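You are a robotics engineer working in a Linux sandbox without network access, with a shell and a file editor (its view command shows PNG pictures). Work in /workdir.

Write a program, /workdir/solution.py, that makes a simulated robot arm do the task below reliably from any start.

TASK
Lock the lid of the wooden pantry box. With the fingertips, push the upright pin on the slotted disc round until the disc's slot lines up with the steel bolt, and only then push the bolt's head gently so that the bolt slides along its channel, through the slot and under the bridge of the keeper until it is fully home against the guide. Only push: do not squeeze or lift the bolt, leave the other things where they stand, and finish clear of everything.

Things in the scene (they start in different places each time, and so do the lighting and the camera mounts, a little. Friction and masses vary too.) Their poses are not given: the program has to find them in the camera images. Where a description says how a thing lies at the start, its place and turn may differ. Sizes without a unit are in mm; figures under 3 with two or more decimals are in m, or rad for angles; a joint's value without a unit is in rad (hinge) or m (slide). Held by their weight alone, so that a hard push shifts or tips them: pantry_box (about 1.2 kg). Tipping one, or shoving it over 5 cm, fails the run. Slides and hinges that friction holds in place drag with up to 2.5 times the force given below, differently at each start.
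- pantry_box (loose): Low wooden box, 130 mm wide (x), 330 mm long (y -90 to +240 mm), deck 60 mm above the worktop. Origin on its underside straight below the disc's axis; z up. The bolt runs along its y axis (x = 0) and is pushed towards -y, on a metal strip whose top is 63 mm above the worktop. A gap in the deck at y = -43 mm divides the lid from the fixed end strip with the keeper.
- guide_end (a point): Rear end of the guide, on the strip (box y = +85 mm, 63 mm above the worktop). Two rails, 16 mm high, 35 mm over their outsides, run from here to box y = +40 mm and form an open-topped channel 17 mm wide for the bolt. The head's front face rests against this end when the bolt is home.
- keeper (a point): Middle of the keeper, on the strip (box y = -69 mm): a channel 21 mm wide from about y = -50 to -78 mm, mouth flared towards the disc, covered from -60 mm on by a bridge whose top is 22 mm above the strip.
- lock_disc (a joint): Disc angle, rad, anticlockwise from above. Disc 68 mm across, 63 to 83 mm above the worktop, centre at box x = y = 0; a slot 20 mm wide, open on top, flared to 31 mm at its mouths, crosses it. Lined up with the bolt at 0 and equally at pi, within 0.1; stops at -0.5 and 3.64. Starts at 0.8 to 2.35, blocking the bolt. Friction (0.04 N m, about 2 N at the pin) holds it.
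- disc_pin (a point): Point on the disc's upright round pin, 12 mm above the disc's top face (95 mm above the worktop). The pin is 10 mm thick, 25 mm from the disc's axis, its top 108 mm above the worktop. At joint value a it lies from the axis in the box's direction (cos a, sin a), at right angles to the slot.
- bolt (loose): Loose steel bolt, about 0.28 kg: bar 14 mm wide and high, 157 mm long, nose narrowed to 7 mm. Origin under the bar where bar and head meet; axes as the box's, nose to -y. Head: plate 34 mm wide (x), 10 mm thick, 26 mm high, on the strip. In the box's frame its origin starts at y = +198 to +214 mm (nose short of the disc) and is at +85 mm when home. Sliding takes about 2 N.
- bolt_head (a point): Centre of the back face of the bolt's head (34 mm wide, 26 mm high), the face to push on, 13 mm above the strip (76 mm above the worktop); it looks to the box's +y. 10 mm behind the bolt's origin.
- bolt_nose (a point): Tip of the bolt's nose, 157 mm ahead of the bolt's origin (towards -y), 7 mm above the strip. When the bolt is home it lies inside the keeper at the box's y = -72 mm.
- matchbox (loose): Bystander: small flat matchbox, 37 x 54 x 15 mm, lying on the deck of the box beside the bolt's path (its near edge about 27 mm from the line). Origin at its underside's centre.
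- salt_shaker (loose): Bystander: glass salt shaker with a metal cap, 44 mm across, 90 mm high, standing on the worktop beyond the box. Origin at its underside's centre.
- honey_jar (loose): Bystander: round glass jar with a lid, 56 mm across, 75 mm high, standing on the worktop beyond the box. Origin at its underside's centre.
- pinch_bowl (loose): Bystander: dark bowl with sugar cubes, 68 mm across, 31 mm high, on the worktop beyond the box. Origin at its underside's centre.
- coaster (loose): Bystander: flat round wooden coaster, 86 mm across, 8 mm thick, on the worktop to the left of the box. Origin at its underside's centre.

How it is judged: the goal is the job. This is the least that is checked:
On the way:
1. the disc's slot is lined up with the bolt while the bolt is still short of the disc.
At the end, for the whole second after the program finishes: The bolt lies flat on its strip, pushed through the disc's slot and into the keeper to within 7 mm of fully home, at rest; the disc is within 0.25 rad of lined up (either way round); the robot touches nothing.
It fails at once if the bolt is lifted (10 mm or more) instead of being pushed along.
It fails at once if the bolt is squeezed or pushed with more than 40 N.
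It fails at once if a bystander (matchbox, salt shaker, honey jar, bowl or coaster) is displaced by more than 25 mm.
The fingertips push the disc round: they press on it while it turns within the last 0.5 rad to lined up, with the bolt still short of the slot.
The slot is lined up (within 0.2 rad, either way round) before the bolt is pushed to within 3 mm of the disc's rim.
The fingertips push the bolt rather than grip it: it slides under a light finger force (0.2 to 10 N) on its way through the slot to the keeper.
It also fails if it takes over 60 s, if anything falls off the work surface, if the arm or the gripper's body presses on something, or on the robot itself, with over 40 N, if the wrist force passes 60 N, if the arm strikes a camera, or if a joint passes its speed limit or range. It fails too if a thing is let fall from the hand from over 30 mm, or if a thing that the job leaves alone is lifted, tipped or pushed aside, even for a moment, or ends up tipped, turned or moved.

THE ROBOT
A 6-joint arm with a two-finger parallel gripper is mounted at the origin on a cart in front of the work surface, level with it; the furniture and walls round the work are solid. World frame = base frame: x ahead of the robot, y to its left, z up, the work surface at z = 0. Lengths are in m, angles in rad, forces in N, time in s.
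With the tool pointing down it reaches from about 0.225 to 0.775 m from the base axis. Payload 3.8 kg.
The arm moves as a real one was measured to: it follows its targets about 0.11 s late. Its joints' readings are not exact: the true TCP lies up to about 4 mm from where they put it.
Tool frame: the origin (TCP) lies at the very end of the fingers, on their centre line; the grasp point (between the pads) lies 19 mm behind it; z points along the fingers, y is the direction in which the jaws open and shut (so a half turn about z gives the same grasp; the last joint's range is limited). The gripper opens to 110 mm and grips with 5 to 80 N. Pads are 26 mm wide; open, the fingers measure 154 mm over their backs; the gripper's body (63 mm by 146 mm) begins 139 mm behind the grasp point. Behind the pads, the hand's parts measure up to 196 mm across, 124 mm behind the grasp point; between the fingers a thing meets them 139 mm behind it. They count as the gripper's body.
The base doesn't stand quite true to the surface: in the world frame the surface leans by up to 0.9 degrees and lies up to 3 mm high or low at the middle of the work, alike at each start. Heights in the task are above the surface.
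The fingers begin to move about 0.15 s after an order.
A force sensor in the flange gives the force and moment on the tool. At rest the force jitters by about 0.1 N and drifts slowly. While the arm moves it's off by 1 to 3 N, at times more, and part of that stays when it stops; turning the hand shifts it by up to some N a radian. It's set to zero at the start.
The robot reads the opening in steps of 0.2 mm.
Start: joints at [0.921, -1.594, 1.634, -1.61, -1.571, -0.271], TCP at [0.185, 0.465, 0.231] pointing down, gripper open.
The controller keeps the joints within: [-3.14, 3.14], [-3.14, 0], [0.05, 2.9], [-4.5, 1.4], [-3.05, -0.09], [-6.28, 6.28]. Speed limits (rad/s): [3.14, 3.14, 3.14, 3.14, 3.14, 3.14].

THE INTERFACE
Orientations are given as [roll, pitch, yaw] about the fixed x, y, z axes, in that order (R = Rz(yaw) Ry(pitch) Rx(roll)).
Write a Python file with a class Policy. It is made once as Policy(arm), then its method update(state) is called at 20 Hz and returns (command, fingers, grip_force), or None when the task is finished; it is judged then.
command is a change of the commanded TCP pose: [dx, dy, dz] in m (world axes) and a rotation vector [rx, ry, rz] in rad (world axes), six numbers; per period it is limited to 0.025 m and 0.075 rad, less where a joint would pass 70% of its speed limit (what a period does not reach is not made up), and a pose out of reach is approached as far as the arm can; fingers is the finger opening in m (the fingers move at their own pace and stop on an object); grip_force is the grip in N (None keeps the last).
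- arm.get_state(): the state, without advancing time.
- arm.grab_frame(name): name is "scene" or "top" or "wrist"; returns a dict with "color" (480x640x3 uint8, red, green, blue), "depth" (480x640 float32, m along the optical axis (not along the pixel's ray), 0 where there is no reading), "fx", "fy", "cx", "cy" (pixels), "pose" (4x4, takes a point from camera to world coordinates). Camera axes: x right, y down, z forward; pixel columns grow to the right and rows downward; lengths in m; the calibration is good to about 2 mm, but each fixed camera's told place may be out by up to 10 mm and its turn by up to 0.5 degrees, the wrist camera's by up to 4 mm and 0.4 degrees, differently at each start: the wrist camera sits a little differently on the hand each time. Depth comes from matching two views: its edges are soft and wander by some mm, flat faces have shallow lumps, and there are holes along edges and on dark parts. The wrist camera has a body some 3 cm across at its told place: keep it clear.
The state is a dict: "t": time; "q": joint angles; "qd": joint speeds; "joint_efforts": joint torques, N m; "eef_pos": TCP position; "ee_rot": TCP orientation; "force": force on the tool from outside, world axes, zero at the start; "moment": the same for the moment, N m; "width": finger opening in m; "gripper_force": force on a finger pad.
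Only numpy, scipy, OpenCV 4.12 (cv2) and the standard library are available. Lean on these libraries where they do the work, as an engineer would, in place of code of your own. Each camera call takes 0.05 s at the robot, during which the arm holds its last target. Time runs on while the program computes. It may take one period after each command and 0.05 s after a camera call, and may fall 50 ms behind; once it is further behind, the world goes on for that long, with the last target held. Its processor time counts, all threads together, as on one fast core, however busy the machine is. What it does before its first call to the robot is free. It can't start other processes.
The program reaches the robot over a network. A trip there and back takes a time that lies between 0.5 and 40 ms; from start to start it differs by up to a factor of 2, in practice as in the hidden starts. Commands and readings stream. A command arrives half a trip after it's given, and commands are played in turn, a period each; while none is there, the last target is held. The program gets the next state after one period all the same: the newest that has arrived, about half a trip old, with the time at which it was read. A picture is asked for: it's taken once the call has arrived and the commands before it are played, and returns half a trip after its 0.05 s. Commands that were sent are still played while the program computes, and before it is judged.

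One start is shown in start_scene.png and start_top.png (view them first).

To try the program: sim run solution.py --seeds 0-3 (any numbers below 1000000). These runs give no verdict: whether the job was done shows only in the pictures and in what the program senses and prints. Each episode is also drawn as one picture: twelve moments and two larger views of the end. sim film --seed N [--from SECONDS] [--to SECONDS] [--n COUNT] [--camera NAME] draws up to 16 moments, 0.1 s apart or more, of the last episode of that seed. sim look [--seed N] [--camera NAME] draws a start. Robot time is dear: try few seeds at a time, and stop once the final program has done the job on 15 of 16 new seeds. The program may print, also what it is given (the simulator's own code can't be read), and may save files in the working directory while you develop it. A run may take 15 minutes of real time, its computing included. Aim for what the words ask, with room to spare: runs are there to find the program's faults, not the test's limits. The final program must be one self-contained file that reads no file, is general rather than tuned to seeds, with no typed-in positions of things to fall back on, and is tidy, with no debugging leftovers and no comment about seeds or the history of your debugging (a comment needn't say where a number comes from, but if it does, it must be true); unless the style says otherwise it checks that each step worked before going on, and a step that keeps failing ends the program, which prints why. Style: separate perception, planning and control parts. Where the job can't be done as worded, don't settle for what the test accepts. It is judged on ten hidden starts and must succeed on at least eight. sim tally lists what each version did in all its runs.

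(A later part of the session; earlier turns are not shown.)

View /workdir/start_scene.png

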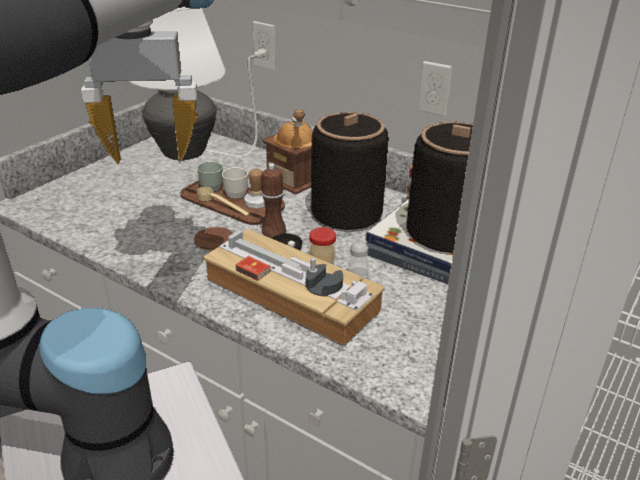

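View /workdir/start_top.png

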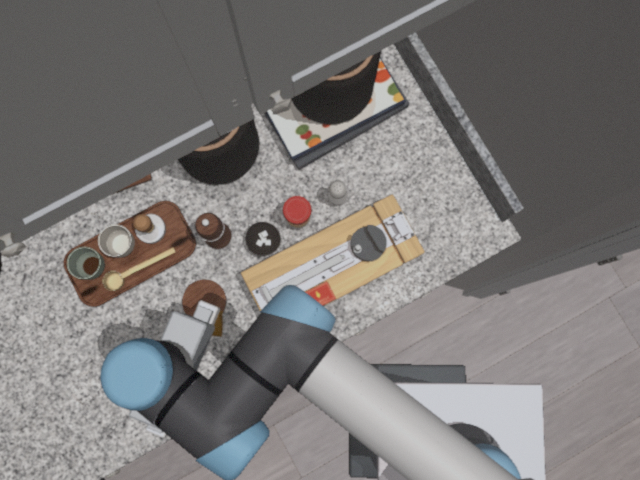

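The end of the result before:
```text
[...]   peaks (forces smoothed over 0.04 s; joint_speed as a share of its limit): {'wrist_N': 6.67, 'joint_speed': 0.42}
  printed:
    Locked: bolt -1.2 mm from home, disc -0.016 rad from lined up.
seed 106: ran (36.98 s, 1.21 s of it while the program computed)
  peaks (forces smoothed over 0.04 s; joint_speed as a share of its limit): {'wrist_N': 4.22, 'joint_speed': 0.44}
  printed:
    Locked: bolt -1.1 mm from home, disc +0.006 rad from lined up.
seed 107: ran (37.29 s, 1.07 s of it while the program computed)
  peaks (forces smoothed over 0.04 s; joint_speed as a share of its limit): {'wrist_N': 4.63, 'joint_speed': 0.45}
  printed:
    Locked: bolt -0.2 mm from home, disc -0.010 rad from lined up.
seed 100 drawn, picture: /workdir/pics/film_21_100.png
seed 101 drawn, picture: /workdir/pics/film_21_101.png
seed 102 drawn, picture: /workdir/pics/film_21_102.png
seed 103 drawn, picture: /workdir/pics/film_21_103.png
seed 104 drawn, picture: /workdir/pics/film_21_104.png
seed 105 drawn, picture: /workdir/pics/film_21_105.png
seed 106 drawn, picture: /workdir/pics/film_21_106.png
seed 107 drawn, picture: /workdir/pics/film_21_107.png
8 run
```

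```bash
cd /workdir; sim film --seed 102 --from 10 --to 42 --n 16 --camera wrist
```

View /workdir/pics/film_21_102.png

```text
picture: /workdir/pics/part_0_102.png
```

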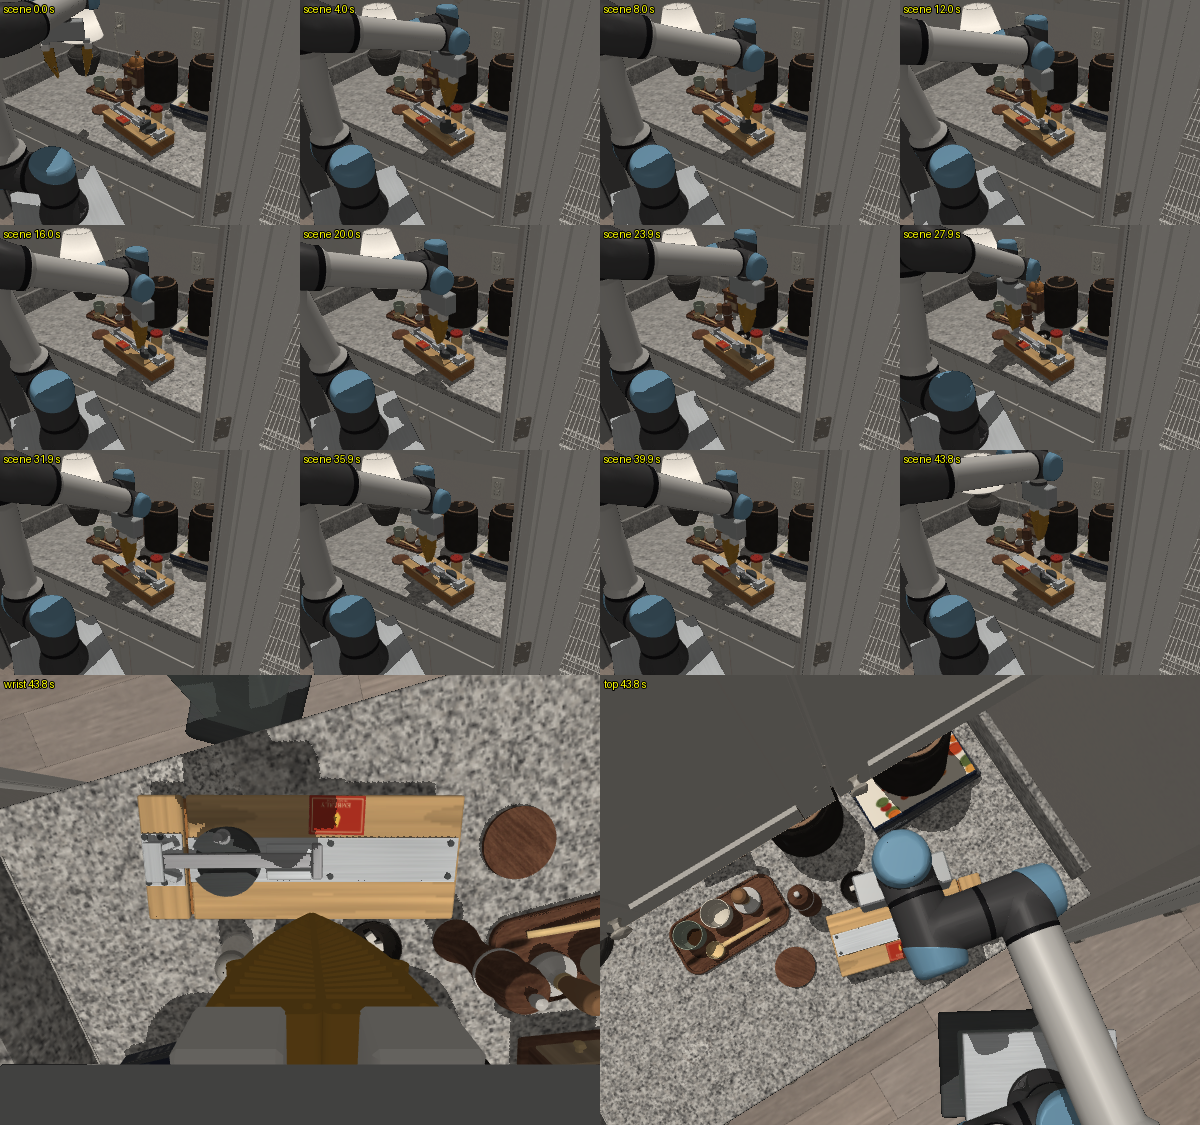

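View /workdir/pics/part_0_102.png

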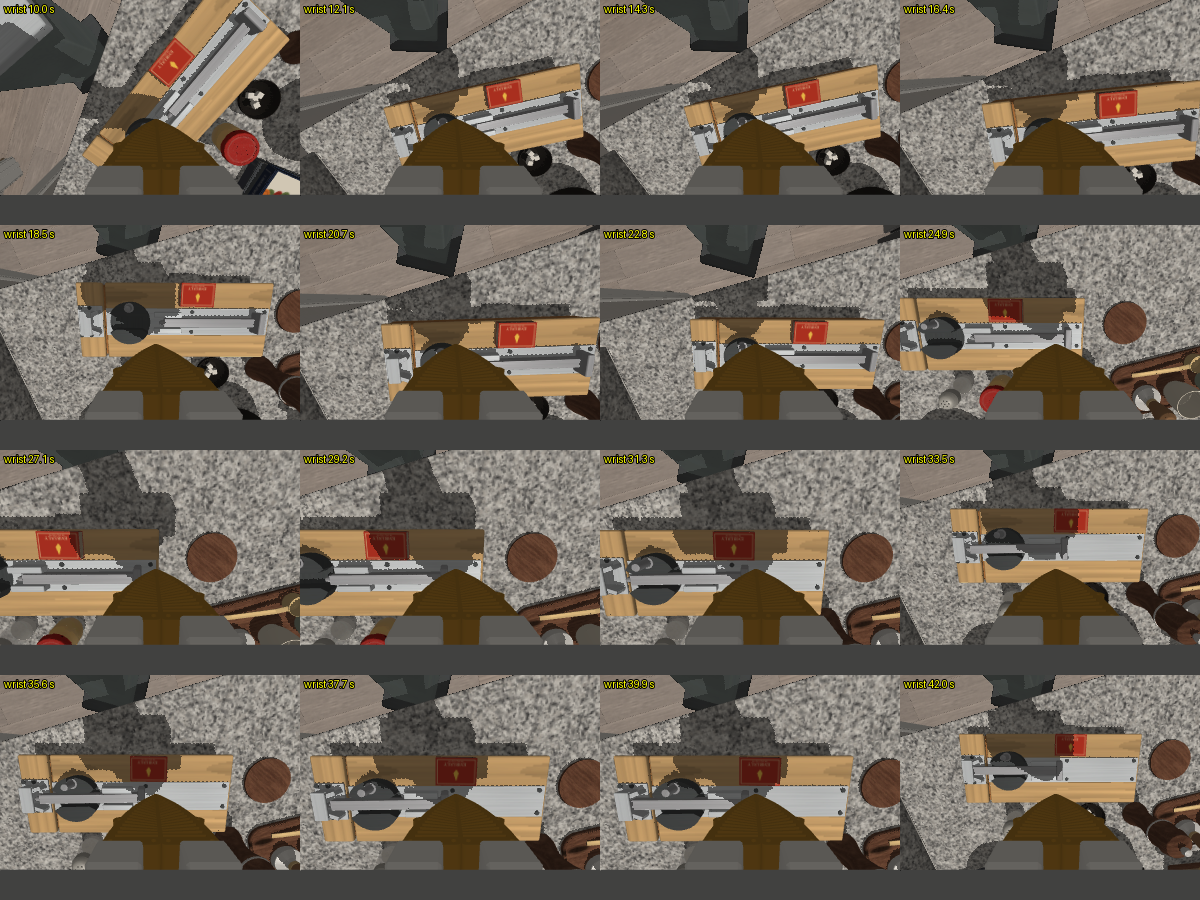

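```bash
cd /workdir; sim run solution.py --seeds 108-115 | grep -v drawn; sim tally solution.py; python3 - <<'E'
import cv2,glob,numpy as np
ims=[]
for s in range(100,116):
    im=cv2.imread(sorted(glob.glob(f'pics/film_*_{s}.png'))[-1])[760:1020,90:600].copy(); cv2.putText(im,str(s),(5,20),0,.7,(0,255,255),2); ims.append(im)
cv2.imwrite('pics/ends.png',np.vstack([np.hstack(ims[i:i+4]) for i in range(0,16,4)]))
E
```

View /workdir/pics/ends.png

```text
seed 108: ran (38.25 s, 1.43 s of it while the program computed)
  peaks (forces smoothed over 0.04 s; joint_speed as a share of its limit): {'wrist_N': 5.09, 'joint_speed': 0.46}
  printed:
    Locked: bolt -0.8 mm from home, disc +0.029 rad from lined up.
seed 109: ran (38.71 s, 1.49 s of it while the program computed)
  peaks (forces smoothed over 0.04 s; joint_speed as a share of its limit): {'wrist_N': 5.57, 'joint_speed': 0.45}
  printed:
    Locked: bolt -1.5 mm from home, disc -0.026 rad from lined up.
seed 110: ran (43.76 s, 1.44 s of it while the program computed)
  peaks (forces smoothed over 0.04 s; joint_speed as a share of its limit): {'wrist_N': 5.3, 'joint_speed': 0.46}
  printed:
    Locked: bolt -0.3 mm from home, disc +0.034 rad from lined up.
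seed 111: ran (36.93 s, 1.12 s of it while the program computed)
  peaks (forces smoothed over 0.04 s; joint_speed as a share of its limit): {'wrist_N': 3.97, 'joint_speed': 0.43}
  printed:
    Locked: bolt -0.3 mm from home, disc -0.005 rad from lined up.
seed 112: ran (39.17 s, 1.45 s of it while the program computed)
  peaks (forces smoothed over 0.04 s; joint_speed as a share of its limit): {'wrist_N': 4.77, 'joint_speed': 0.43}
  printed:
    Locked: bolt -0.5 mm from home, disc -0.047 rad from lined up.
seed 113: ran (39.03 s, 1.32 s of it while the program computed)
  peaks (forces smoothed over 0.04 s; joint_speed as a share of its limit): {'wrist_N': 5.32, 'joint_speed': 0.44}
  printed:
    Locked: bolt 0.1 mm from home, disc -0.040 rad from lined up.
seed 114: ran (37.08 s, 1.37 s of it while the program computed)
  peaks (forces smoothed over 0.04 s; joint_speed as a share of its limit): {'wrist_N': 4.59, 'joint_speed': 0.46}
  printed:
    Locked: bolt -1.0 mm from home, disc +0.007 rad from lined up.
seed 115: ran (29.53 s, 1.37 s of it while the program computed)
  peaks (forces smoothed over 0.04 s; joint_speed as a share of its limit): {'wrist_N': 3.77, 'joint_speed': 0.42}
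  printed:
    Stopped: the disc is -0.21 rad from lined up.
8 run
version 1, dev/cap0.py: 3 runs, on seeds 0-2; peak wrist force 0 N, highest fall 0 mm, largest shift of a thing to be left alone 0 mm
version 2, dev/cap1.py: 2 runs, on seeds 0-1; peak wrist force 0 N, highest fall 0 mm, largest shift of a thing to be left alone 0 mm
version 3, dev/logged.py: 2 runs, on seeds 0-1; peak wrist force 5 N, highest fall 0 mm, largest shift of a thing to be left alone 0 mm
version 4, dev/logged.py: 6 runs, on seeds 2-7; peak wrist force 6 N, highest fall 0 mm, largest shift of a thing to be left alone 0 mm
version 5, solution.py as it stands: 16 runs, on seeds 100-115; peak wrist force 7 N, highest fall 0 mm, largest shift of a thing to be left alone 0 mm
```

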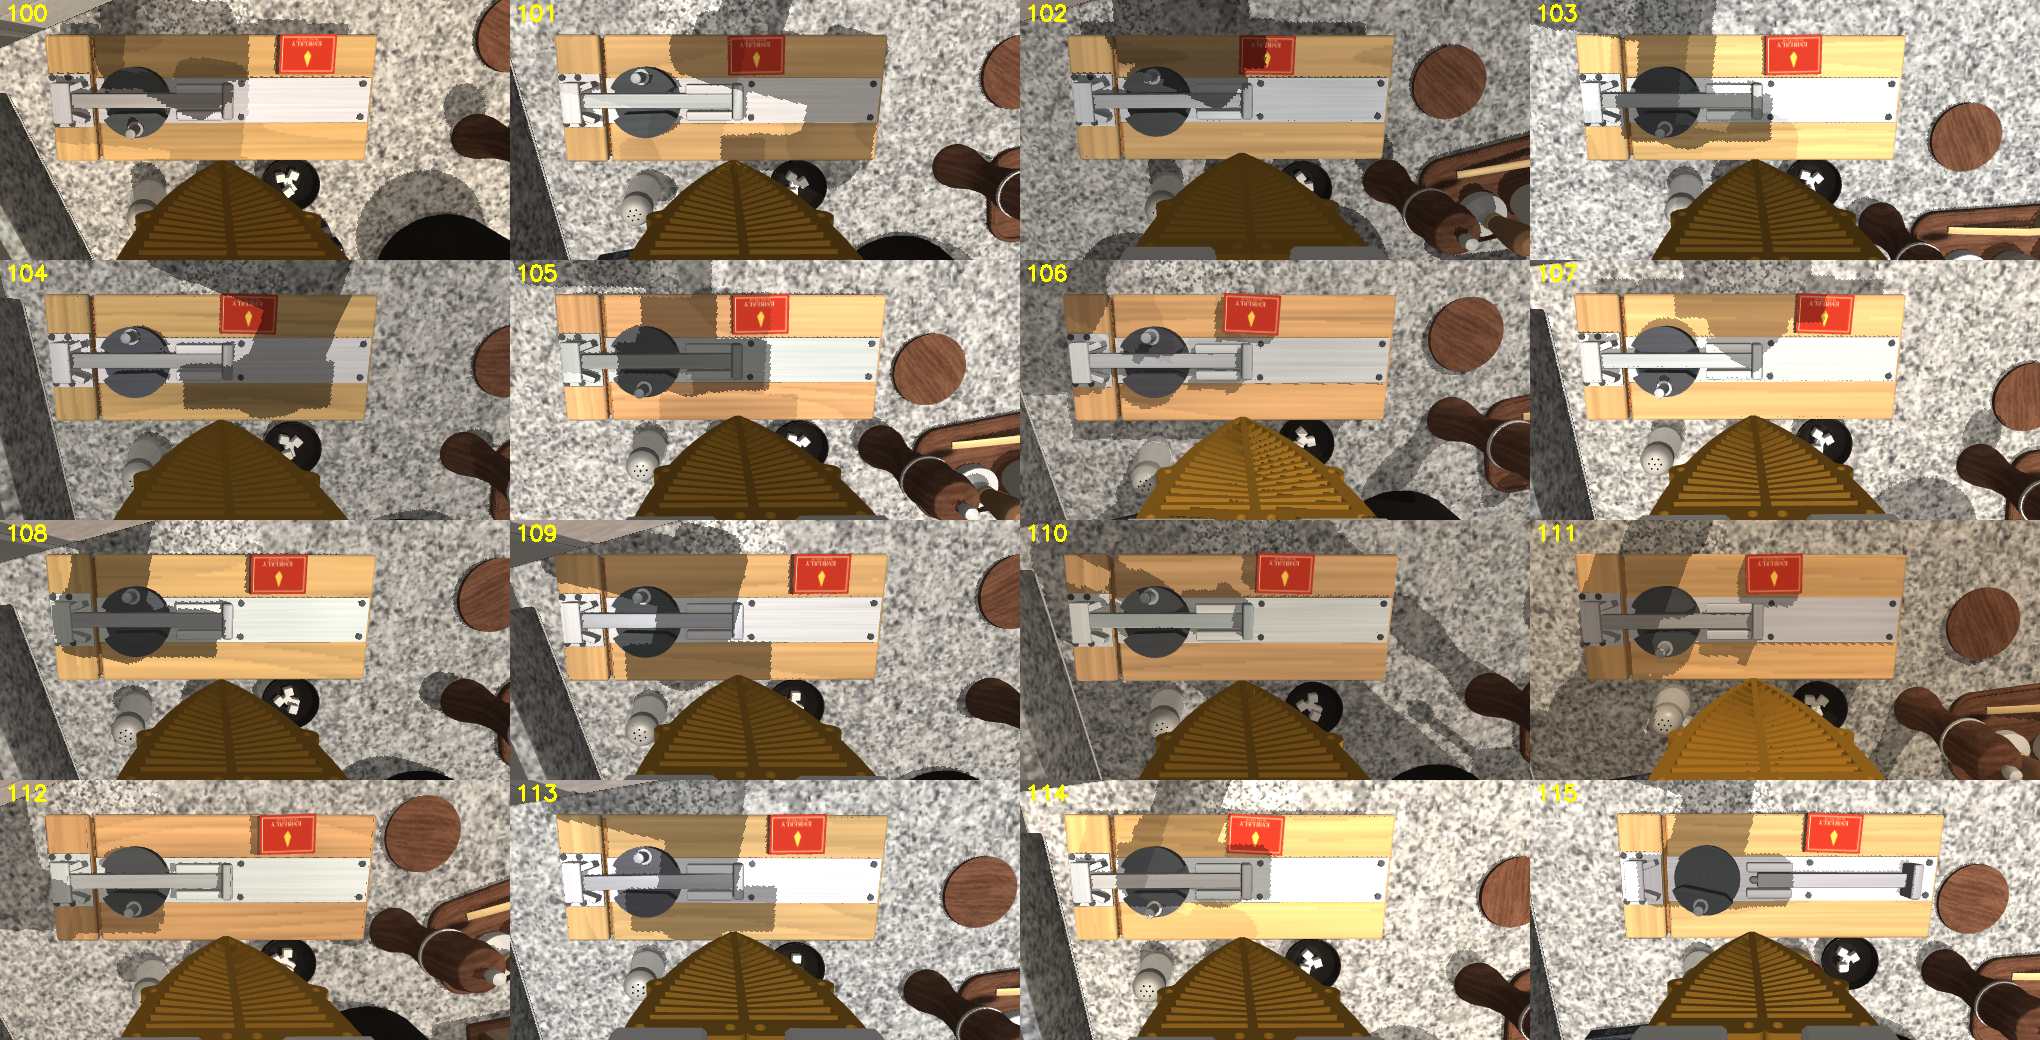

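```bash
cd /workdir; sim film --seed 115 --from 9 --to 29 --n 16 --camera wrist
```

```text
picture: /workdir/pics/part_1_115.png
```

View /workdir/pics/part_1_115.png

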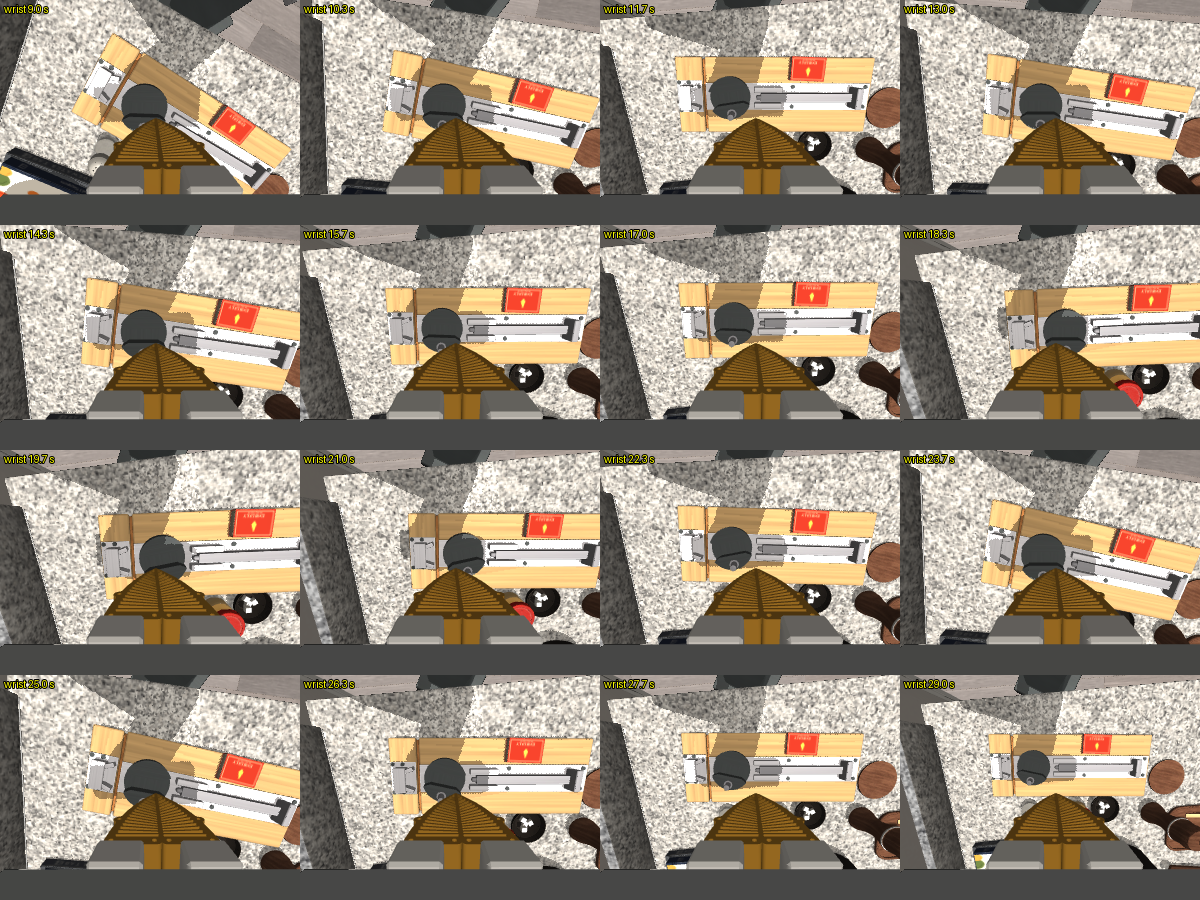

